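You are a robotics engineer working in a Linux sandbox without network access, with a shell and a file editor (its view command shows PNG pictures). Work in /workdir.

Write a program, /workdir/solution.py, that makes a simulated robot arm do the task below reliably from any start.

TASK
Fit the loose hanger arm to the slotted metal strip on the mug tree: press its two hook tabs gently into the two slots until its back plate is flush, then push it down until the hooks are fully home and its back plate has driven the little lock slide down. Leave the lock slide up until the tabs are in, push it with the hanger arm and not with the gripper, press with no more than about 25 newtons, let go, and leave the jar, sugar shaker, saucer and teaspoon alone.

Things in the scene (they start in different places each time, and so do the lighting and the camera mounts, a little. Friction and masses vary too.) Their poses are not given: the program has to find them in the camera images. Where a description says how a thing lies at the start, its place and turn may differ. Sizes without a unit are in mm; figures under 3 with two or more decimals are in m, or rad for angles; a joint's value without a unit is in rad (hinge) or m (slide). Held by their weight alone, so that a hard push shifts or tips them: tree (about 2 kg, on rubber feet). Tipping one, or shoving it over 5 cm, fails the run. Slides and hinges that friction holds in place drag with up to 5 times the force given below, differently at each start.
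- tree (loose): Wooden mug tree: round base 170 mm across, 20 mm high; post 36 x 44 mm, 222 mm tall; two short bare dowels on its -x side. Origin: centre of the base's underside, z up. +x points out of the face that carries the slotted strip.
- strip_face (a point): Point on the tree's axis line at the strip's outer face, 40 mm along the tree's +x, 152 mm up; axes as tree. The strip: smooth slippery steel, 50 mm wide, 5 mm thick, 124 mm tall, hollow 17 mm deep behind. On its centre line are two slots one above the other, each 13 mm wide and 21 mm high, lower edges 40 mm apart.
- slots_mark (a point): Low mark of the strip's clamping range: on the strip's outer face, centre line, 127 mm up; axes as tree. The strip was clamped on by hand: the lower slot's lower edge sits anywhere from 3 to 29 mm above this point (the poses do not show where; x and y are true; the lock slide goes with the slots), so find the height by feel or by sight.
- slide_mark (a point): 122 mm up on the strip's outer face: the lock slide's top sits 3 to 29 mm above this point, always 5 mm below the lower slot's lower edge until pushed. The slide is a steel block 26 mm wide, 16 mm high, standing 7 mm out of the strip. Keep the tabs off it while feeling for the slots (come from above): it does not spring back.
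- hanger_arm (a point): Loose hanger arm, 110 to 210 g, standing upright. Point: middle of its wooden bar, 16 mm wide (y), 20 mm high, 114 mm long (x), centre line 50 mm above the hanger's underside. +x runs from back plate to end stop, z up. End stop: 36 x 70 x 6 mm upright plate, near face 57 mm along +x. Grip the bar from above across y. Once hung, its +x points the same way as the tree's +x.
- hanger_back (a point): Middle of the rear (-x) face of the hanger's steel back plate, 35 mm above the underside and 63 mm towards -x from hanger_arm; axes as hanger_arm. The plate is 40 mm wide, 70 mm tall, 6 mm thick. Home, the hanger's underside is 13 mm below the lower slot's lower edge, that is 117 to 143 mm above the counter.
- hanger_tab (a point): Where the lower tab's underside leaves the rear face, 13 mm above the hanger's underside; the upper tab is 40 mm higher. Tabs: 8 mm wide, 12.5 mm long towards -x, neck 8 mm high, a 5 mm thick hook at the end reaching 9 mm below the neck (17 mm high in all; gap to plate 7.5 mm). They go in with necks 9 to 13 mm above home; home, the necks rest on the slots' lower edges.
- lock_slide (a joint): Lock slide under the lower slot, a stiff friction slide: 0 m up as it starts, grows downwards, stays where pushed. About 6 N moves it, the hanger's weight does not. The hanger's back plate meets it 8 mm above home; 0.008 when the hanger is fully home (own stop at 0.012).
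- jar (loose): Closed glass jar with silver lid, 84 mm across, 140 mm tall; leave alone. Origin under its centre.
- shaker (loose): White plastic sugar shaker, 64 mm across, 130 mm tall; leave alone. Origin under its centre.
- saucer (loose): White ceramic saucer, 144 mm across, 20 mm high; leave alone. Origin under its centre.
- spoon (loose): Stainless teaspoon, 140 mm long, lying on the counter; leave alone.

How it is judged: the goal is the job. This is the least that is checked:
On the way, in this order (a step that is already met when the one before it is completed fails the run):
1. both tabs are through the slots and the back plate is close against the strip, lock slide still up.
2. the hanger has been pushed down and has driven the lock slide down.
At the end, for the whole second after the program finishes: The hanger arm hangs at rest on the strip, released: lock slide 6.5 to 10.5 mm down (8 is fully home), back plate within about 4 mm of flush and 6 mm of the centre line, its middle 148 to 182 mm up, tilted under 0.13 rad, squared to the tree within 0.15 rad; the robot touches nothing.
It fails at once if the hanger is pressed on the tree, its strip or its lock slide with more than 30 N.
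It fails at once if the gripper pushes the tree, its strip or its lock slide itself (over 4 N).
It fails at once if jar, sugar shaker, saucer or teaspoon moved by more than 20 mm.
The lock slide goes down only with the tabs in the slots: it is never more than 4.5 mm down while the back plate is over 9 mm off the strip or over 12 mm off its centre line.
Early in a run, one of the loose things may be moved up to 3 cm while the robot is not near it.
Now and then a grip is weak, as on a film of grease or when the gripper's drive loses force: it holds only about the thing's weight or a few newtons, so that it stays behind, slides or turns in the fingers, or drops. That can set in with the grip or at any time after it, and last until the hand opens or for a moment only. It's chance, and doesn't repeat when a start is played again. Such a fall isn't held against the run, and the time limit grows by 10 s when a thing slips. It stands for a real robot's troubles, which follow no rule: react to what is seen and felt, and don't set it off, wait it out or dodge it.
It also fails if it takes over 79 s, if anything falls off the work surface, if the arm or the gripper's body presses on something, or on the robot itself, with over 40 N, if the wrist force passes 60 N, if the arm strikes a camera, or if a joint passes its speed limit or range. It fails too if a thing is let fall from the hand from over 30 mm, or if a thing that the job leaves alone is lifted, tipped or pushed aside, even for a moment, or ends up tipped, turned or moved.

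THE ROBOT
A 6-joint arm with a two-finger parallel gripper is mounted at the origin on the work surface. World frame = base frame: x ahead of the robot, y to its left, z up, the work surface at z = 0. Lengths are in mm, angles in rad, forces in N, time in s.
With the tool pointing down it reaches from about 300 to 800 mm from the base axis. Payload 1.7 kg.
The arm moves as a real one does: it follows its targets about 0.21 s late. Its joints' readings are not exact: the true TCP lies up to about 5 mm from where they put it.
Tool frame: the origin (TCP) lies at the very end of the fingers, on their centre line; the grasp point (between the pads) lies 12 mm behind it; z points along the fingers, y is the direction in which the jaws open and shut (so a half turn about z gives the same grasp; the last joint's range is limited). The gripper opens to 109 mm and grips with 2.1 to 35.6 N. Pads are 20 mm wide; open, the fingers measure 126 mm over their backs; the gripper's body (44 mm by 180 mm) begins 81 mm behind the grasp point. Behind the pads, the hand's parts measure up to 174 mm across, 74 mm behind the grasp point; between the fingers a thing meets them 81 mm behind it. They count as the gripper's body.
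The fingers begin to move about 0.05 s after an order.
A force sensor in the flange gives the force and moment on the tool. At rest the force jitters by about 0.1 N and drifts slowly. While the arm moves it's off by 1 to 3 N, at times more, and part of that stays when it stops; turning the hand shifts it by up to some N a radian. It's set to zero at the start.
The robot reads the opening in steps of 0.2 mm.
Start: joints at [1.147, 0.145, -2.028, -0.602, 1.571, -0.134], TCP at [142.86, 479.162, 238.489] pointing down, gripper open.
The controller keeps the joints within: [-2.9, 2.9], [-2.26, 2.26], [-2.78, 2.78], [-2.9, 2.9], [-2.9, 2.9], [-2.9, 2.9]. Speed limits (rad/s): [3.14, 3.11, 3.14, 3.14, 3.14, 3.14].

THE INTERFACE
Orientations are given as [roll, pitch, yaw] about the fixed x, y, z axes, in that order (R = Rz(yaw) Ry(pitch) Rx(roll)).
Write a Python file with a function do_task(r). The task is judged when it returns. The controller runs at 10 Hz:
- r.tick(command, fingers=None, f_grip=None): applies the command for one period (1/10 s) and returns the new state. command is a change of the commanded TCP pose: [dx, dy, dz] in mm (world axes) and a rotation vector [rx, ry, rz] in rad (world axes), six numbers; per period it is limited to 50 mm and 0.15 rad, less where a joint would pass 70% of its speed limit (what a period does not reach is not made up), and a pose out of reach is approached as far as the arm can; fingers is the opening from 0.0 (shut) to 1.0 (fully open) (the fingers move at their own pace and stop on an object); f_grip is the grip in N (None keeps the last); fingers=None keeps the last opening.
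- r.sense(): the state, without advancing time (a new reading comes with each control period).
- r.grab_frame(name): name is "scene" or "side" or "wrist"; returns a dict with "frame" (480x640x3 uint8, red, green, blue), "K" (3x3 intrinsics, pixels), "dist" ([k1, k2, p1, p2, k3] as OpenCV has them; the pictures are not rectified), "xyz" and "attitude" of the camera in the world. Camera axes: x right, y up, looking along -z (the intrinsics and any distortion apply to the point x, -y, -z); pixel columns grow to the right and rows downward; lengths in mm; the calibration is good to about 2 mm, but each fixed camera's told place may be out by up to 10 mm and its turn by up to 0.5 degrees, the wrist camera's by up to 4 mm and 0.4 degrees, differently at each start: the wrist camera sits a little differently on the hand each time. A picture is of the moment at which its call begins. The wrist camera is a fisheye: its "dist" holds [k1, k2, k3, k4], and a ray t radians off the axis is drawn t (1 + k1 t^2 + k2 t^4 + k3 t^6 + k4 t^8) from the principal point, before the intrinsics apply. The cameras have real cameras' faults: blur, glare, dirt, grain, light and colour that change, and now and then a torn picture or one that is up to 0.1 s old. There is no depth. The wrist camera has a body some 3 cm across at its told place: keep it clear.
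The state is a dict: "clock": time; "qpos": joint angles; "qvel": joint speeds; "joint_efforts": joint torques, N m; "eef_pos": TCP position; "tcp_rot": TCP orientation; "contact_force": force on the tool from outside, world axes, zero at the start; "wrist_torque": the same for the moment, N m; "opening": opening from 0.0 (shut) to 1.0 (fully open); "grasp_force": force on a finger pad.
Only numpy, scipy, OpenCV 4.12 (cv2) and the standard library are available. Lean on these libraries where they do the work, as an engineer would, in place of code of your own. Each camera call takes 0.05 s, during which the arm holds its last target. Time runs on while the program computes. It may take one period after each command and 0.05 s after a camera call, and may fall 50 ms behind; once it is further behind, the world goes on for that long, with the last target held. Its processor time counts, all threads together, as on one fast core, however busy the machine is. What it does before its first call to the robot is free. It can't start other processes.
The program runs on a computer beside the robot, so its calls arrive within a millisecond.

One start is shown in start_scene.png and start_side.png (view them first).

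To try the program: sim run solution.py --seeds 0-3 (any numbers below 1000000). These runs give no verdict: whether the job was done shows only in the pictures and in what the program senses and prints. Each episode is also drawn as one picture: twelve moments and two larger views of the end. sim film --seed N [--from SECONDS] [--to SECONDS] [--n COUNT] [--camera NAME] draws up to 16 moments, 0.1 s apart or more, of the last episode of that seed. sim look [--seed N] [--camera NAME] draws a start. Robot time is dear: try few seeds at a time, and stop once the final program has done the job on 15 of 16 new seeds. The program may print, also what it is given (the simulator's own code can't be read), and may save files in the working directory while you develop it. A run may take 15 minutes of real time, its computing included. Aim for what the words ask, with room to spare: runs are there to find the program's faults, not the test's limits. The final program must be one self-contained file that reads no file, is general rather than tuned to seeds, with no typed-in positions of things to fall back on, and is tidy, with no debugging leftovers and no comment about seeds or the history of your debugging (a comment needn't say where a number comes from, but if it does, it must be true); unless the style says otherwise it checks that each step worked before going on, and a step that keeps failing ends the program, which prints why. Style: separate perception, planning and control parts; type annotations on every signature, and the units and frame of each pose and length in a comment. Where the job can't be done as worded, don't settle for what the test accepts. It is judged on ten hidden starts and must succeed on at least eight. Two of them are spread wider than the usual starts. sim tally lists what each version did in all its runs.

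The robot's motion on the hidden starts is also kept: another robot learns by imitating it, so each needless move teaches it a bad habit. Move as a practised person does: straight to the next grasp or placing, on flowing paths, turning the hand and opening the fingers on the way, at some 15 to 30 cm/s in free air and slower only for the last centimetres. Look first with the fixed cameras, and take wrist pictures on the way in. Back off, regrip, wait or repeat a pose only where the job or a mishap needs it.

View /workdir/start_scene.png

View /workdir/start_side.png

```bash
cd /workdir; ls -la; sim --help; sim run --help; sim look --help; sim film --help; nproc; python3 -c "import cv2, scipy, numpy; print(cv2.__version__, scipy.__version__, numpy.__version__)"; pip list 2>/dev/null
```

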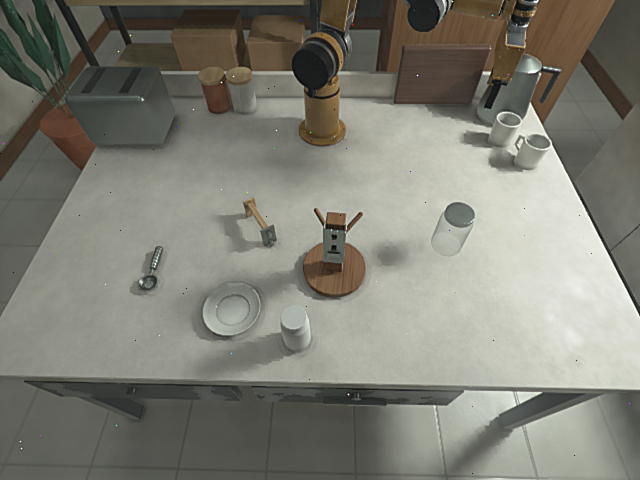

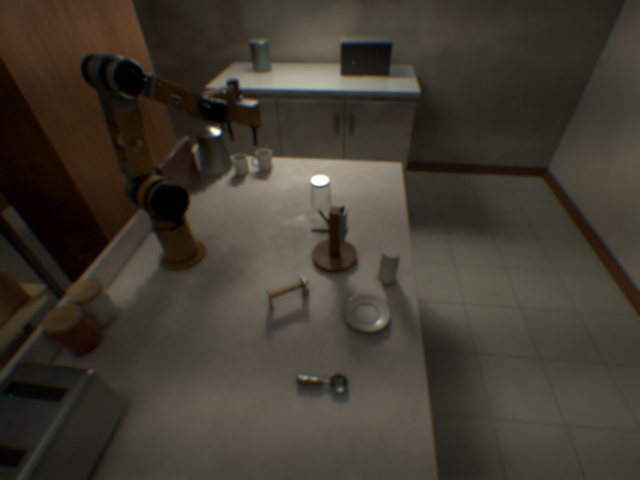

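```text
total 732
drwxr-xr-x  3 agent agent   4096 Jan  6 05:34 .
drwxr-xr-x 23 root  root    4096 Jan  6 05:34 ..
drwxr-xr-x  2 agent agent   4096 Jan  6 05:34 pics
-rw-r--r--  1 agent agent 412266 Jan  1  1970 start_scene.png
-rw-r--r--  1 agent agent 322956 Jan  1  1970 start_side.png
usage: sim [-h] {run,look,film,tally} ...

positional arguments:
  {run,look,film,tally}

options:
  -h, --help            show this help message and exit
usage: sim run [-h] [--seeds SEEDS] [--film] program

positional arguments:
  program

options:
  -h, --help     show this help message and exit
  --seeds SEEDS
  --film
usage: sim look [-h] [--seed SEED] [--camera CAMERA]

options:
  -h, --help       show this help message and exit
  --seed SEED
  --camera CAMERA
usage: sim film [-h] [--seed SEED] [--from START] [--to STOP] [--n N]
                [--camera CAMERA]

options:
  -h, --help       show this help message and exit
  --seed SEED
  --from START
  --to STOP
  --n N
  --camera CAMERA
4
4.12.0 1.16.1 2.3.5
```

```bash
cd /workdir; for s in 0 1 2 3; do sim look --seed $s; done; sim look --seed 0 --camera wrist; ls -la pics; sim tally
```

```text
picture: /workdir/pics/look_1.png
picture: /workdir/pics/look_2.png
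picture: /workdir/pics/look_3.png
picture: /workdir/pics/look_4.png
picture: /workdir/pics/look_5.png
total 2084
drwxr-xr-x 2 agent agent   4096 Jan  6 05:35 .
drwxr-xr-x 3 agent agent   4096 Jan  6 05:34 ..
-rw-r--r-- 1 agent agent 596950 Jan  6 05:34 look_1.png
-rw-r--r-- 1 agent agent 398664 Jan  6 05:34 look_2.png
-rw-r--r-- 1 agent agent 408584 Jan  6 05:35 look_3.png
-rw-r--r-- 1 agent agent 408422 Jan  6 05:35 look_4.png
-rw-r--r-- 1 agent agent 305944 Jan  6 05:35 look_5.png
no runs yet
```

View /workdir/pics/look_1.png

View /workdir/pics/look_2.png

View /workdir/pics/look_3.png

View /workdir/pics/look_4.png

View /workdir/pics/look_5.png

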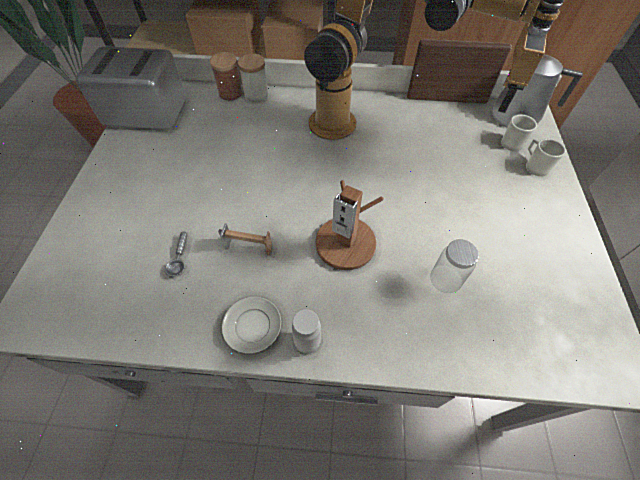

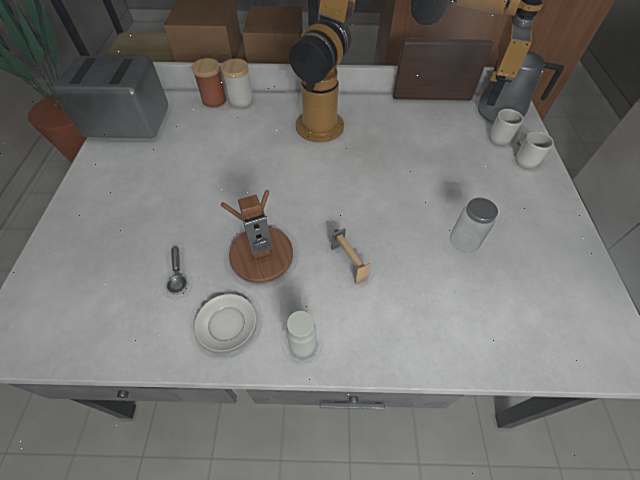

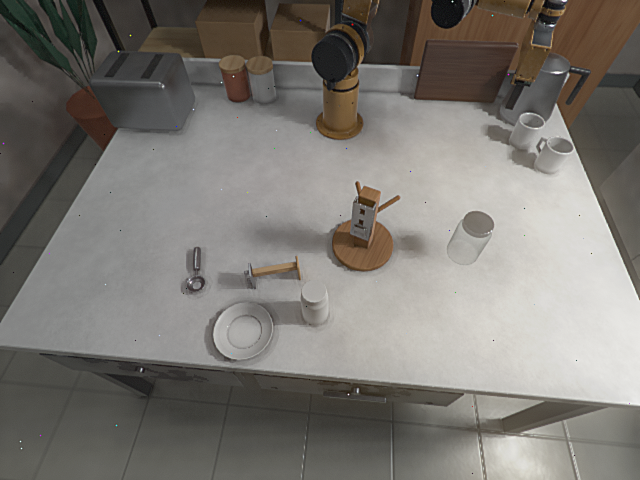

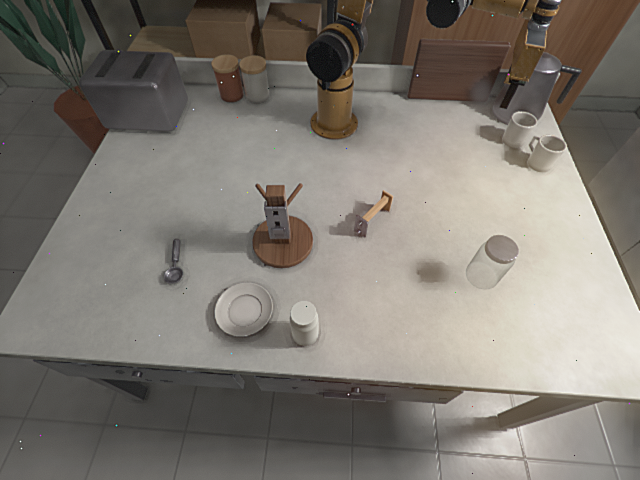

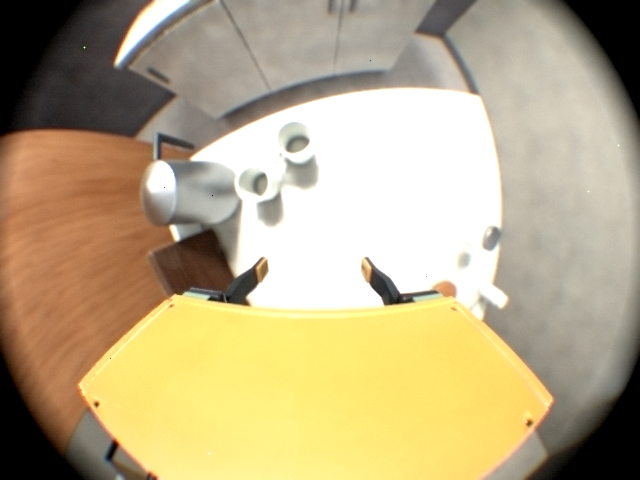

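```bash
cd /workdir; mkdir -p dev data; cat > dev/cap.py <<'E'
import pickle, time, os, numpy as np
def do_task(r):
    s=r.sense()
    out={'state':s,'frames':[]}
    for k in range(2):
        for n in ('scene','side','wrist'):
            f=r.grab_frame(n); out['frames'].append((n,f))
    i=len([x for x in os.listdir('/workdir/data') if x.startswith('start')])
    pickle.dump(out,open(f'/workdir/data/start{i}.pkl','wb'))
    if i<2:
        print(s)
        for n,f in out['frames'][:3]: print(n,{k:v for k,v in f.items() if k!='frame'})
    print(i, r.sense()['clock'], [a for a in dir(r) if not a.startswith('_')])
E
time sim run dev/cap.py --seeds 0-3; ls data pics
```

```text
seed 0: ran (1.6 s)
  peaks (forces smoothed over 0.04 s; joint_speed as a share of its limit): {'wrist_N': 0.02, 'joint_speed': 0.0}
  printed:
    3 0.3 ['MotionError', 'grab_frame', 'sense', 'tick']
seed 1: ran (1.6 s)
  peaks (forces smoothed over 0.04 s; joint_speed as a share of its limit): {'wrist_N': 0.02, 'joint_speed': 0.0}
  printed:
    {'clock': 0.0, 'qpos': array([ 1.14700381,  0.14561347, -2.02911464, -0.60194447,  1.57080586,
           -0.13398851]), 'qvel': array([-0.00070686,  0.00062793, -0.00285266, -0.00066243,  0.00364405,
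            0.0031213 ]), 'joint_efforts': array([  0.0257537 , -17.30103321,  13.00894064,  -3.1933007 ,
             0.02523015,   0.02468577]), 'eef_pos': array([142.66847703, 478.74466966, 237.65808344]), 'tcp_rot': array([-3.14131773e+00,  1.96822282e-03,  1.28099258e+00]), 'contact_force': array([0., 0., 0.]), 'wrist_torque': array([0.00481599, 0.00321048, 0.00181472]), 'grasp_force': 0.0, 'opening': 1.0001838573267146}
    scene {'K': array([[367.68,   0.  , 319.5 ],
           [  0.  , 367.68, 239.5 ],
           [  0.  ,   0.  ,   1.  ]]), 'dist': array([0., 0., 0., 0., 0.]), 'xyz': array([1071.72225238,   18.35627956,  837.35909643]), 'attitude': array([ 0.60127404, -0.00821861,  1.59418347])}
    side {'K': array([[332.28571429,   0.        , 324.64285714],
           [  0.        , 332.28571429, 240.92857143],
           [  0.        ,   0.        ,   1.        ]]), 'dist': array([-0.0238,  0.    ,  0.    ,  0.    ,  0.    ]), 'xyz': array([ 654.90295731, -824.48385463,  892.17058152]), 'attitude': array([0.80889123, 0.02227071, 0.08128123])}
    wrist {'K': array([[152.5 ,   0.  , 320.5 ],
           [  0.  , 152.2 , 237.15],
           [  0.  ,   0.  ,   1.  ]]), 'dist': array([ 0.1013, -0.0175,  0.    ,  0.    ]), 'xyz': array([171.84223251, 546.59893909, 398.07026529]), 'attitude': array([-2.69585438e-01, -5.13833220e-05, -2.90793132e-01])}
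    1 0.3 ['MotionError', 'grab_frame', 'sense', 'tick']
seed 2: ran (1.6 s)
  peaks (forces smoothed over 0.04 s; joint_speed as a share of its limit): {'wrist_N': 0.02, 'joint_speed': 0.0}
  printed:
    {'clock': 0.0, 'qpos': array([ 1.14703485,  0.14561426, -2.02909981, -0.60192367,  1.57078077,
           -0.13397001]), 'qvel': array([-0.00115994, -0.00164049,  0.00256035,  0.00079967,  0.00188357,
           -0.00272043]), 'joint_efforts': array([ 2.01111920e-02, -1.73243556e+01,  1.29948116e+01, -3.19775740e+00,
           -1.60639631e-03, -1.90117336e-02]), 'eef_pos': array([142.65919364, 478.74776811, 237.66002928]), 'tcp_rot': array([-3.14134173e+00,  1.97828017e-03,  1.28100512e+00]), 'contact_force': array([0., 0., 0.]), 'wrist_torque': array([-7.39309822e-05,  6.99658807e-04,  5.27608125e-04]), 'grasp_force': 0.0, 'opening': 1.0001838573267146}
    scene {'K': array([[367.68,   0.  , 319.5 ],
           [  0.  , 367.68, 239.5 ],
           [  0.  ,   0.  ,   1.  ]]), 'dist': array([0., 0., 0., 0., 0.]), 'xyz': array([1085.22490342,   47.9814927 ,  861.36789348]), 'attitude': array([0.59238271, 0.00823186, 1.66525714])}
    side {'K': array([[332.28571429,   0.        , 324.64285714],
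           [  0.        , 332.28571429, 240.92857143],
           [  0.        ,   0.        ,   1.        ]]), 'dist': array([-0.0238,  0.    ,  0.    ,  0.    ,  0.    ]), 'xyz': array([ 652.28300487, -818.08841773,  914.63470393]), 'attitude': array([ 0.7834031 , -0.01372053,  0.09582348])}
    wrist {'K': array([[152.5 ,   0.  , 320.5 ],
           [  0.  , 152.2 , 237.15],
           [  0.  ,   0.  ,   1.  ]]), 'dist': array([ 0.1013, -0.0175,  0.    ,  0.    ]), 'xyz': array([171.83923065, 546.59461008, 398.07454434]), 'attitude': array([-2.69585438e-01, -5.13833220e-05, -2.90793132e-01])}
    0 0.3 ['MotionError', 'grab_frame', 'sense', 'tick']
seed 3: ran (1.6 s)
  peaks (forces smoothed over 0.04 s; joint_speed as a share of its limit): {'wrist_N': 0.02, 'joint_speed': 0.0}
  printed:
    2 0.3 ['MotionError', 'grab_frame', 'sense', 'tick']
4 run
data:
start0.pkl
start1.pkl
start2.pkl
start3.pkl

pics:
look_1.png
look_2.png
look_3.png
look_4.png
look_5.png

real	0m4.615s
user	0m0.024s
sys	0m0.007s
```

```bash
cd /workdir; rm data/*; cat > dev/cap.py <<'E'
import pickle, numpy as np
def do_task(r):
    s=r.sense()
    out={'state':s,'frames':[]}
    for k in range(2):
        for n in ('scene','side'):
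            f=r.grab_frame(n); out['frames'].append((n,f))
    key=int(out['frames'][0][1]['xyz'][0]*100)
    pickle.dump(out,open(f'/workdir/data/start_{key}.pkl','wb'))
    print('KEY',key)
E
sim run dev/cap.py --seeds 0-15 > /tmp/o; awk '/^seed/{s=$2} /KEY/{sub(":","",s); print s,$2}' /tmp/o | while read s k; do mv data/start_$k.pkl data/s$s.pkl; done; ls data
cat > dev/mont.py <<'E'
import pickle,cv2,numpy as np
for cam,idx,(x0,y0,x1,y1) in (('scene',0,(130,140,530,380)),('side',1,(180,140,460,420))):
    ims=[]
    for s in range(16):
        d=pickle.load(open(f'data/s{s}.pkl','rb'))
        im=d['frames'][idx][1]['frame'][y0:y1,x0:x1,::-1].copy()
        cv2.putText(im,str(s),(3,15),0,.5,(0,0,255)); ims.append(im)
    cv2.imwrite(f'/tmp/m_{cam}.png',np.vstack([np.hstack(ims[i*4:i*4+4]) for i in range(4)]))
E
python3 dev/mont.py
```

View /tmp/m_scene.png

View /tmp/m_side.png

```text
s0.pkl
s1.pkl
s10.pkl
s11.pkl
s12.pkl
s13.pkl
s14.pkl
s15.pkl
s2.pkl
s3.pkl
s4.pkl
s5.pkl
s6.pkl
s7.pkl
s8.pkl
s9.pkl
```

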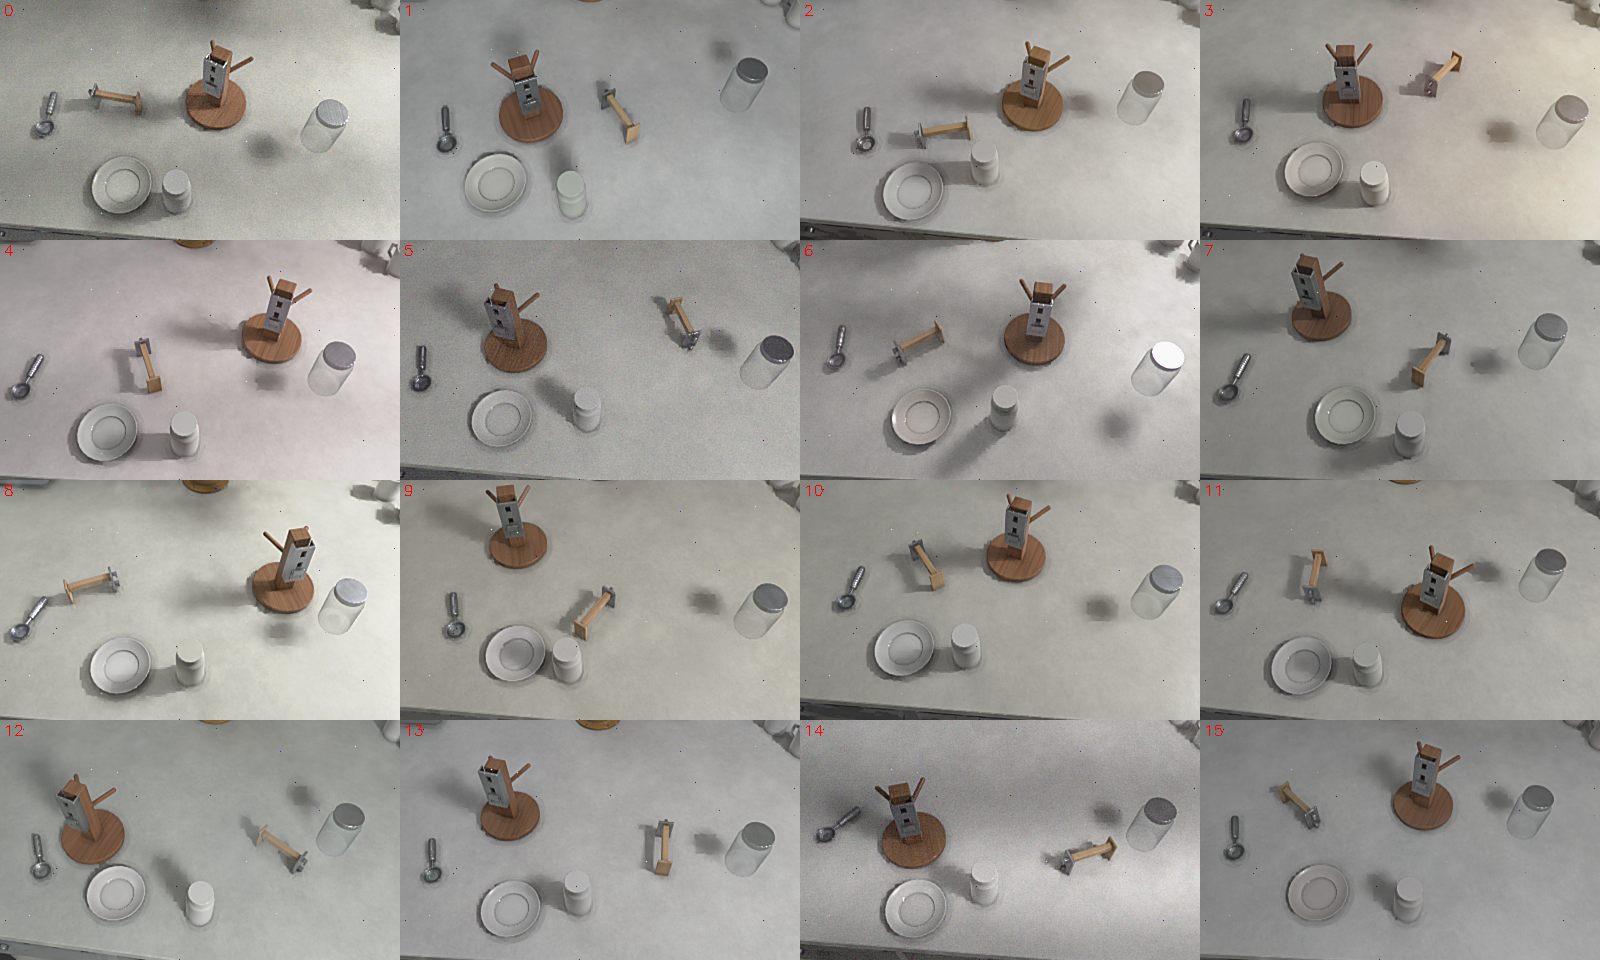

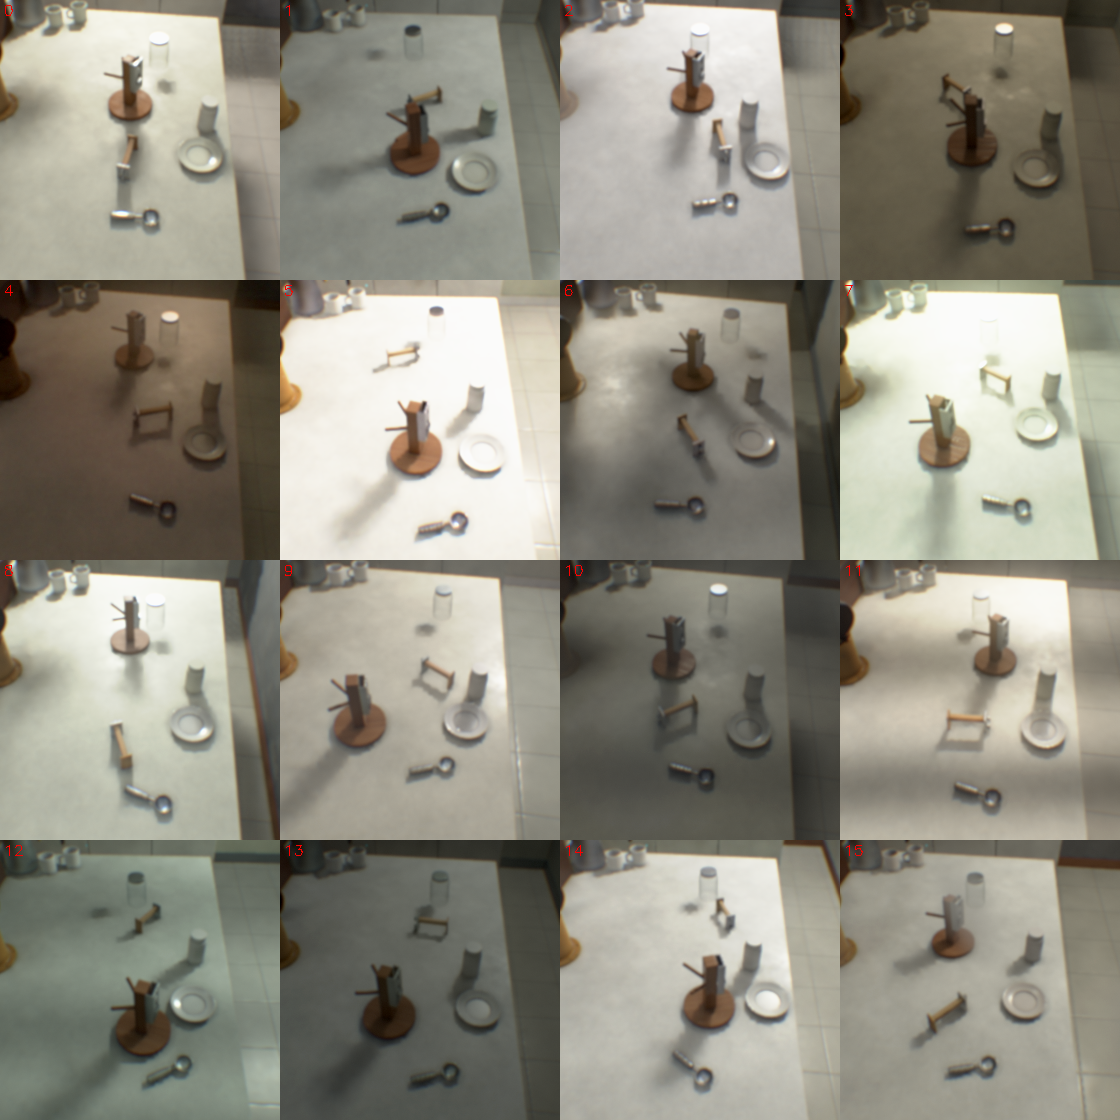

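```bash
cd /workdir; cat > dev/zoom.py <<'E'
import pickle,cv2,numpy as np
ims=[]
for s,(cx,cy) in ((1,(255,238)),(8,(415,230)),(12,(220,240)),(2,(365,230)),(1,(350,255)),(8,(220,245)),(12,(410,268)),(2,(275,270))):
    d=pickle.load(open(f'data/s{s}.pkl','rb'))
    im=d['frames'][0][1]['frame'][cy-55:cy+55,cx-45:cx+45,::-1]
    ims.append(cv2.resize(im,None,fx=4.5,fy=4.5,interpolation=cv2.INTER_CUBIC))
cv2.imwrite('/tmp/z.png',np.vstack([np.hstack(ims[:4]),np.hstack(ims[4:])]))
E
python3 dev/zoom.py
```

View /tmp/z.png

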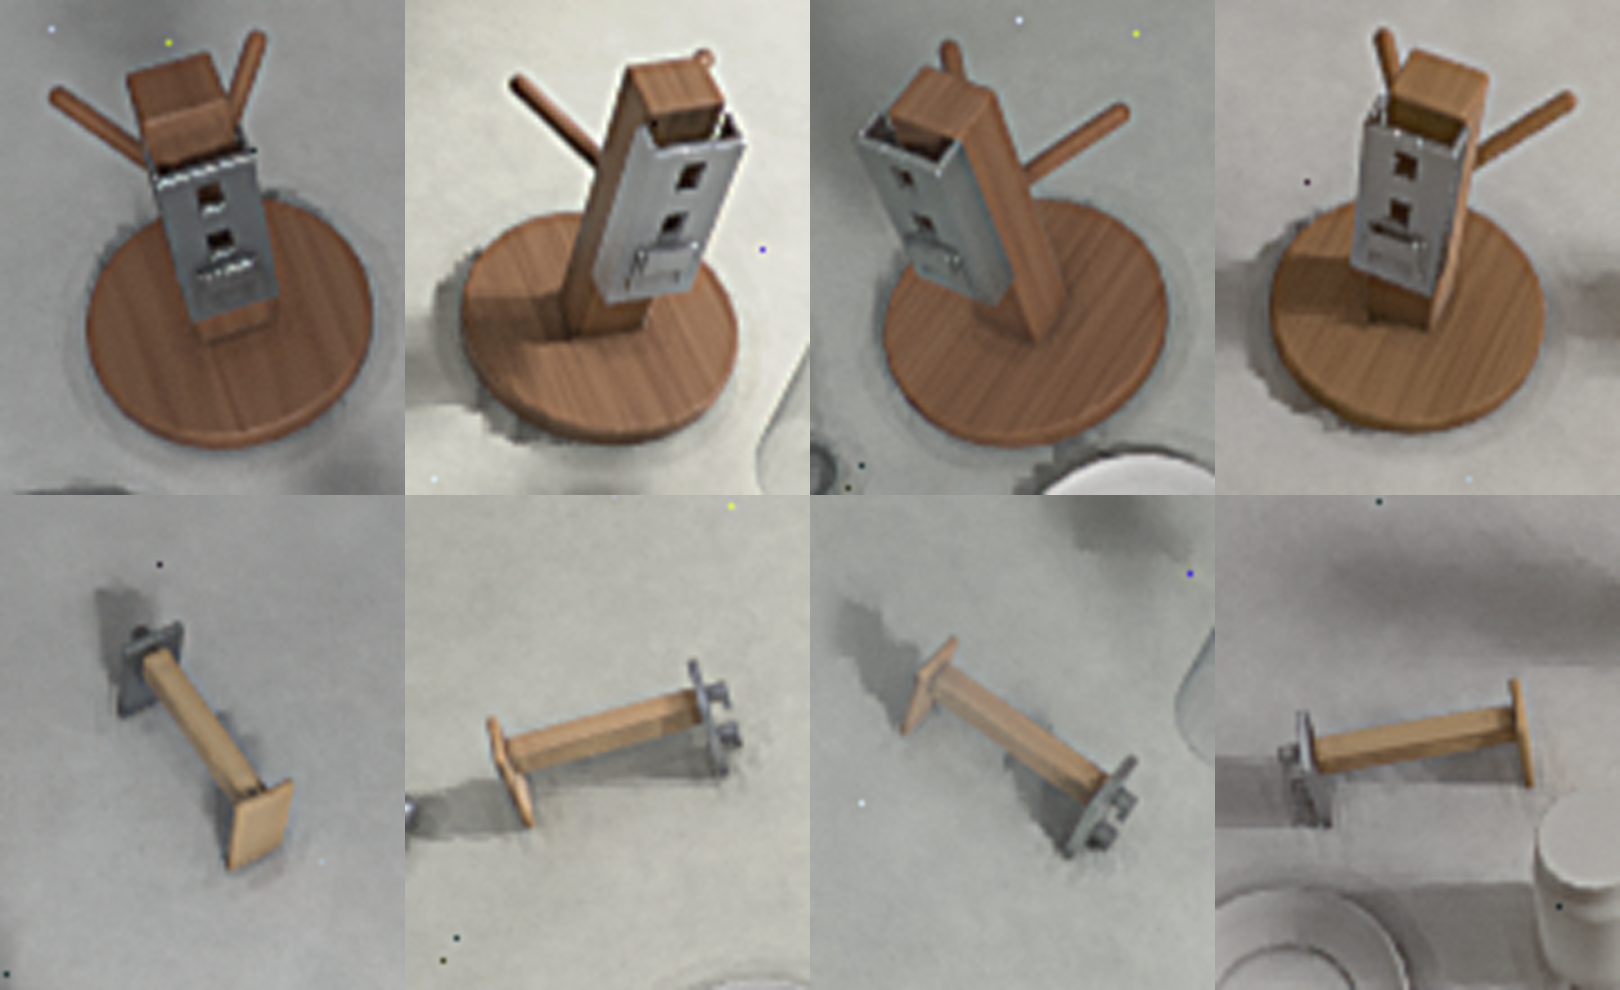

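```bash
cd /workdir; cat > dev/lib.py <<'E'
import numpy as np, cv2, pickle
from scipy.spatial.transform import Rotation as Rot
class View:
    def __init__(s,f,fish):
        s.img=f['frame']; s.K=f['K']; s.d=np.asarray(f['dist'],float); s.fish=fish
        s.p=np.array(f['xyz'],float); s.R=Rot.from_euler('xyz',f['attitude']).as_matrix()@np.diag([1,-1,-1.])
    def proj(s,P):
        c=(np.asarray(P,float)-s.p)@s.R
        if s.fish:
            r=np.hypot(c[...,0],c[...,1])+1e-9; t=np.arctan2(r,c[...,2]); t2=t*t
            k=t*(1+t2*(s.d[0]+t2*(s.d[1]+t2*(s.d[2]+t2*s.d[3]))))/r
        else:
            r2=(c[...,0]**2+c[...,1]**2)/c[...,2]**2
            k=(1+r2*(s.d[0]+r2*(s.d[1]+r2*s.d[4])))/c[...,2]
        return np.stack([c[...,0]*k*s.K[0,0]+s.K[0,2],c[...,1]*k*s.K[1,1]+s.K[1,2]],-1)
    def back(s,uv,z):
        uv=np.asarray(uv,float).reshape(-1,1,2)
        n=(cv2.fisheye.undistortPoints(uv,s.K,s.d) if s.fish else cv2.undistortPoints(uv,s.K,s.d)).reshape(-1,2)
        d=np.c_[n,np.ones(len(n))]@s.R.T
        return s.p+d*((z-s.p[2])/d[:,2])[:,None]
def load(s):
    d=pickle.load(open(f'/workdir/data/s{s}.pkl','rb'))
    return [View(f,False) for n,f in d['frames']]
E
cat > dev/t1.py <<'E'
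from lib import *
v=load(1)[0]
print(v.back([[261,255]],20), v.back([[340,237],[358,262]],55))
ims=[]
for s in range(16):
    v=load(s)[0]
    X,Y=np.meshgrid(np.arange(150,900,3.),np.arange(-600,600,3.),indexing='ij')
    uv=v.proj(np.stack([X,Y,0*X+20],-1)).astype(np.float32)
    im=cv2.GaussianBlur(v.img.astype(np.float32),(0,0),.8)
    top=cv2.remap(im,uv,None,cv2.INTER_LINEAR)
    c=np.log((top[...,0]+8)/(top[...,2]+8)); c-=np.median(c)
    ims.append(np.clip(c*300+30,0,255).astype(np.uint8))
cv2.imwrite('/tmp/z.png',np.vstack([np.hstack(ims[i*4:i*4+4]) for i in range(4)]))
E
cd dev; python3 t1.py
```

View /tmp/z.png

```text
[[ 564.58629877 -139.87619128   20.        ]] [[525.58982119  65.20691153  55.        ]
 [599.84727206 109.22078868  55.        ]]
```

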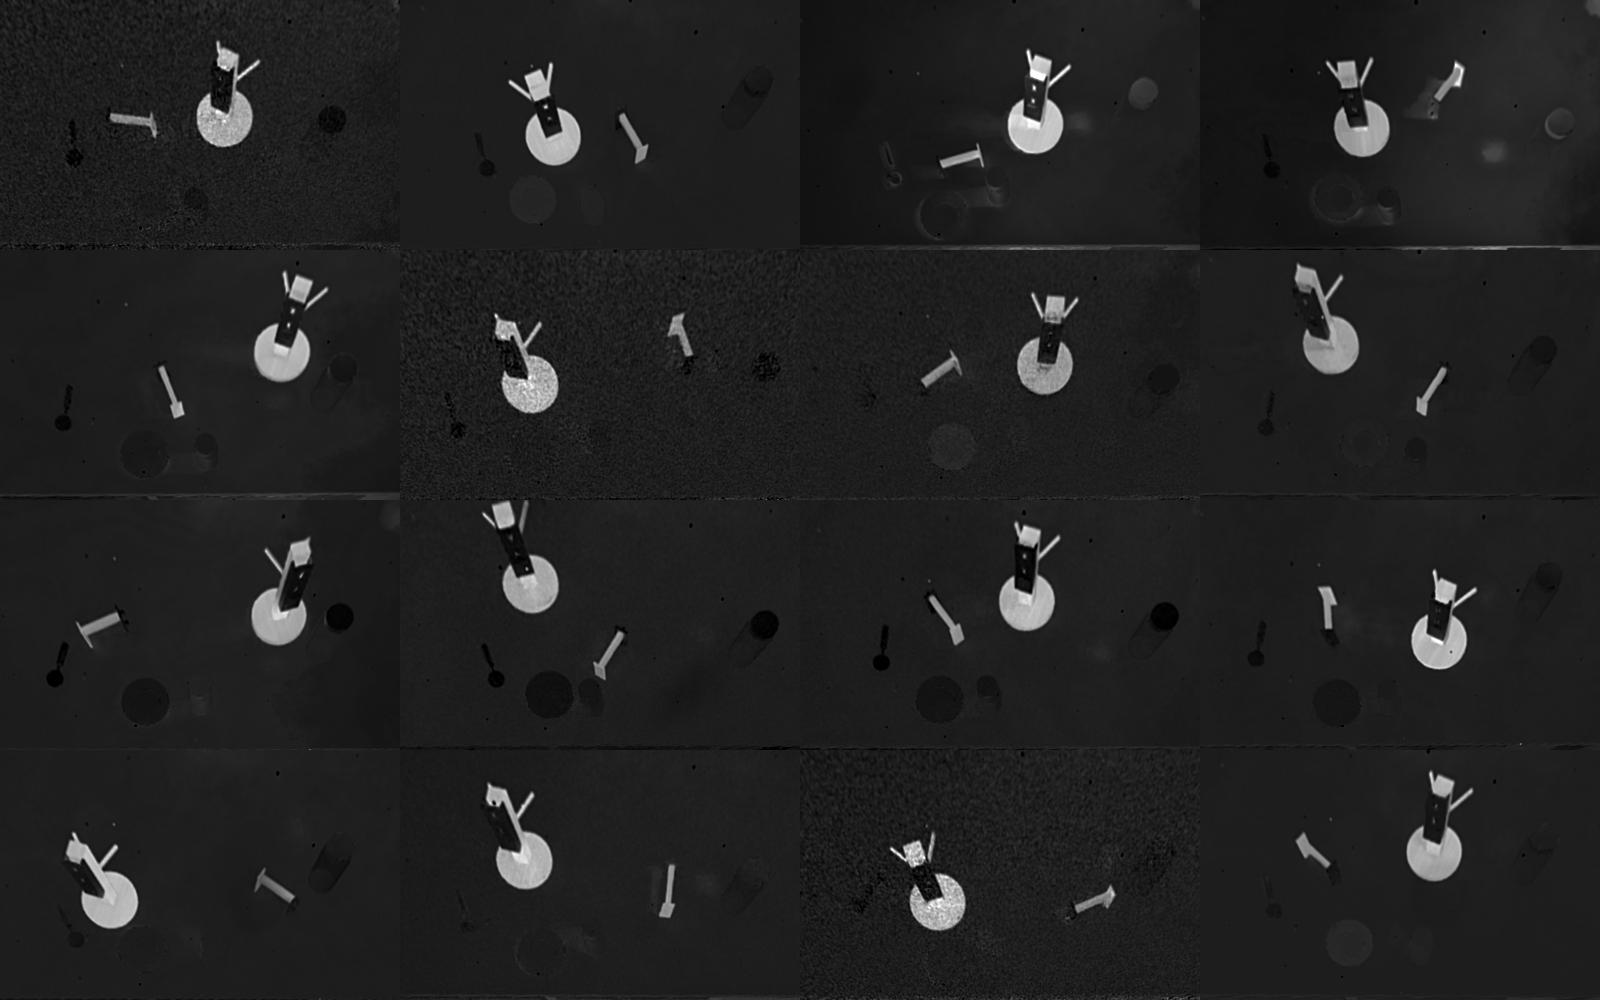

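```bash
cd /workdir/dev; cat > t2.py <<'E'
from lib import *
v=load(1)[0]
print(v.back([[210+180/4.5-.5,183+82/4.5-.5]],242),v.back([[210+180/4.5-.5,183+82/4.5-.5]],222), v.back([[210+230/4.5-.5,183+315/4.5-.5]],20))
for z in (180,193,206): print(v.back([[256.2,225.6]],z))
print(v.back([[305+(155-0)/4.5-.5,200+(640-495)/4.5-.5],[305+(266)/4.5-.5,200+(790-495)/4.5-.5]],70))
E
python3 t2.py
```

```text
[[ 568.26120179 -136.44775891  242.        ]] [[ 551.34834857 -141.64811746  222.        ]] [[ 556.89403199 -141.77293809   20.        ]]
[[ 587.38748789 -128.26435539  180.        ]]
[[ 596.9657412  -125.36477088  193.        ]]
[[ 606.5439945  -122.46518637  206.        ]]
[[519.60550607  61.73060286  70.        ]
 [617.12268279 120.74965277  70.        ]]
```

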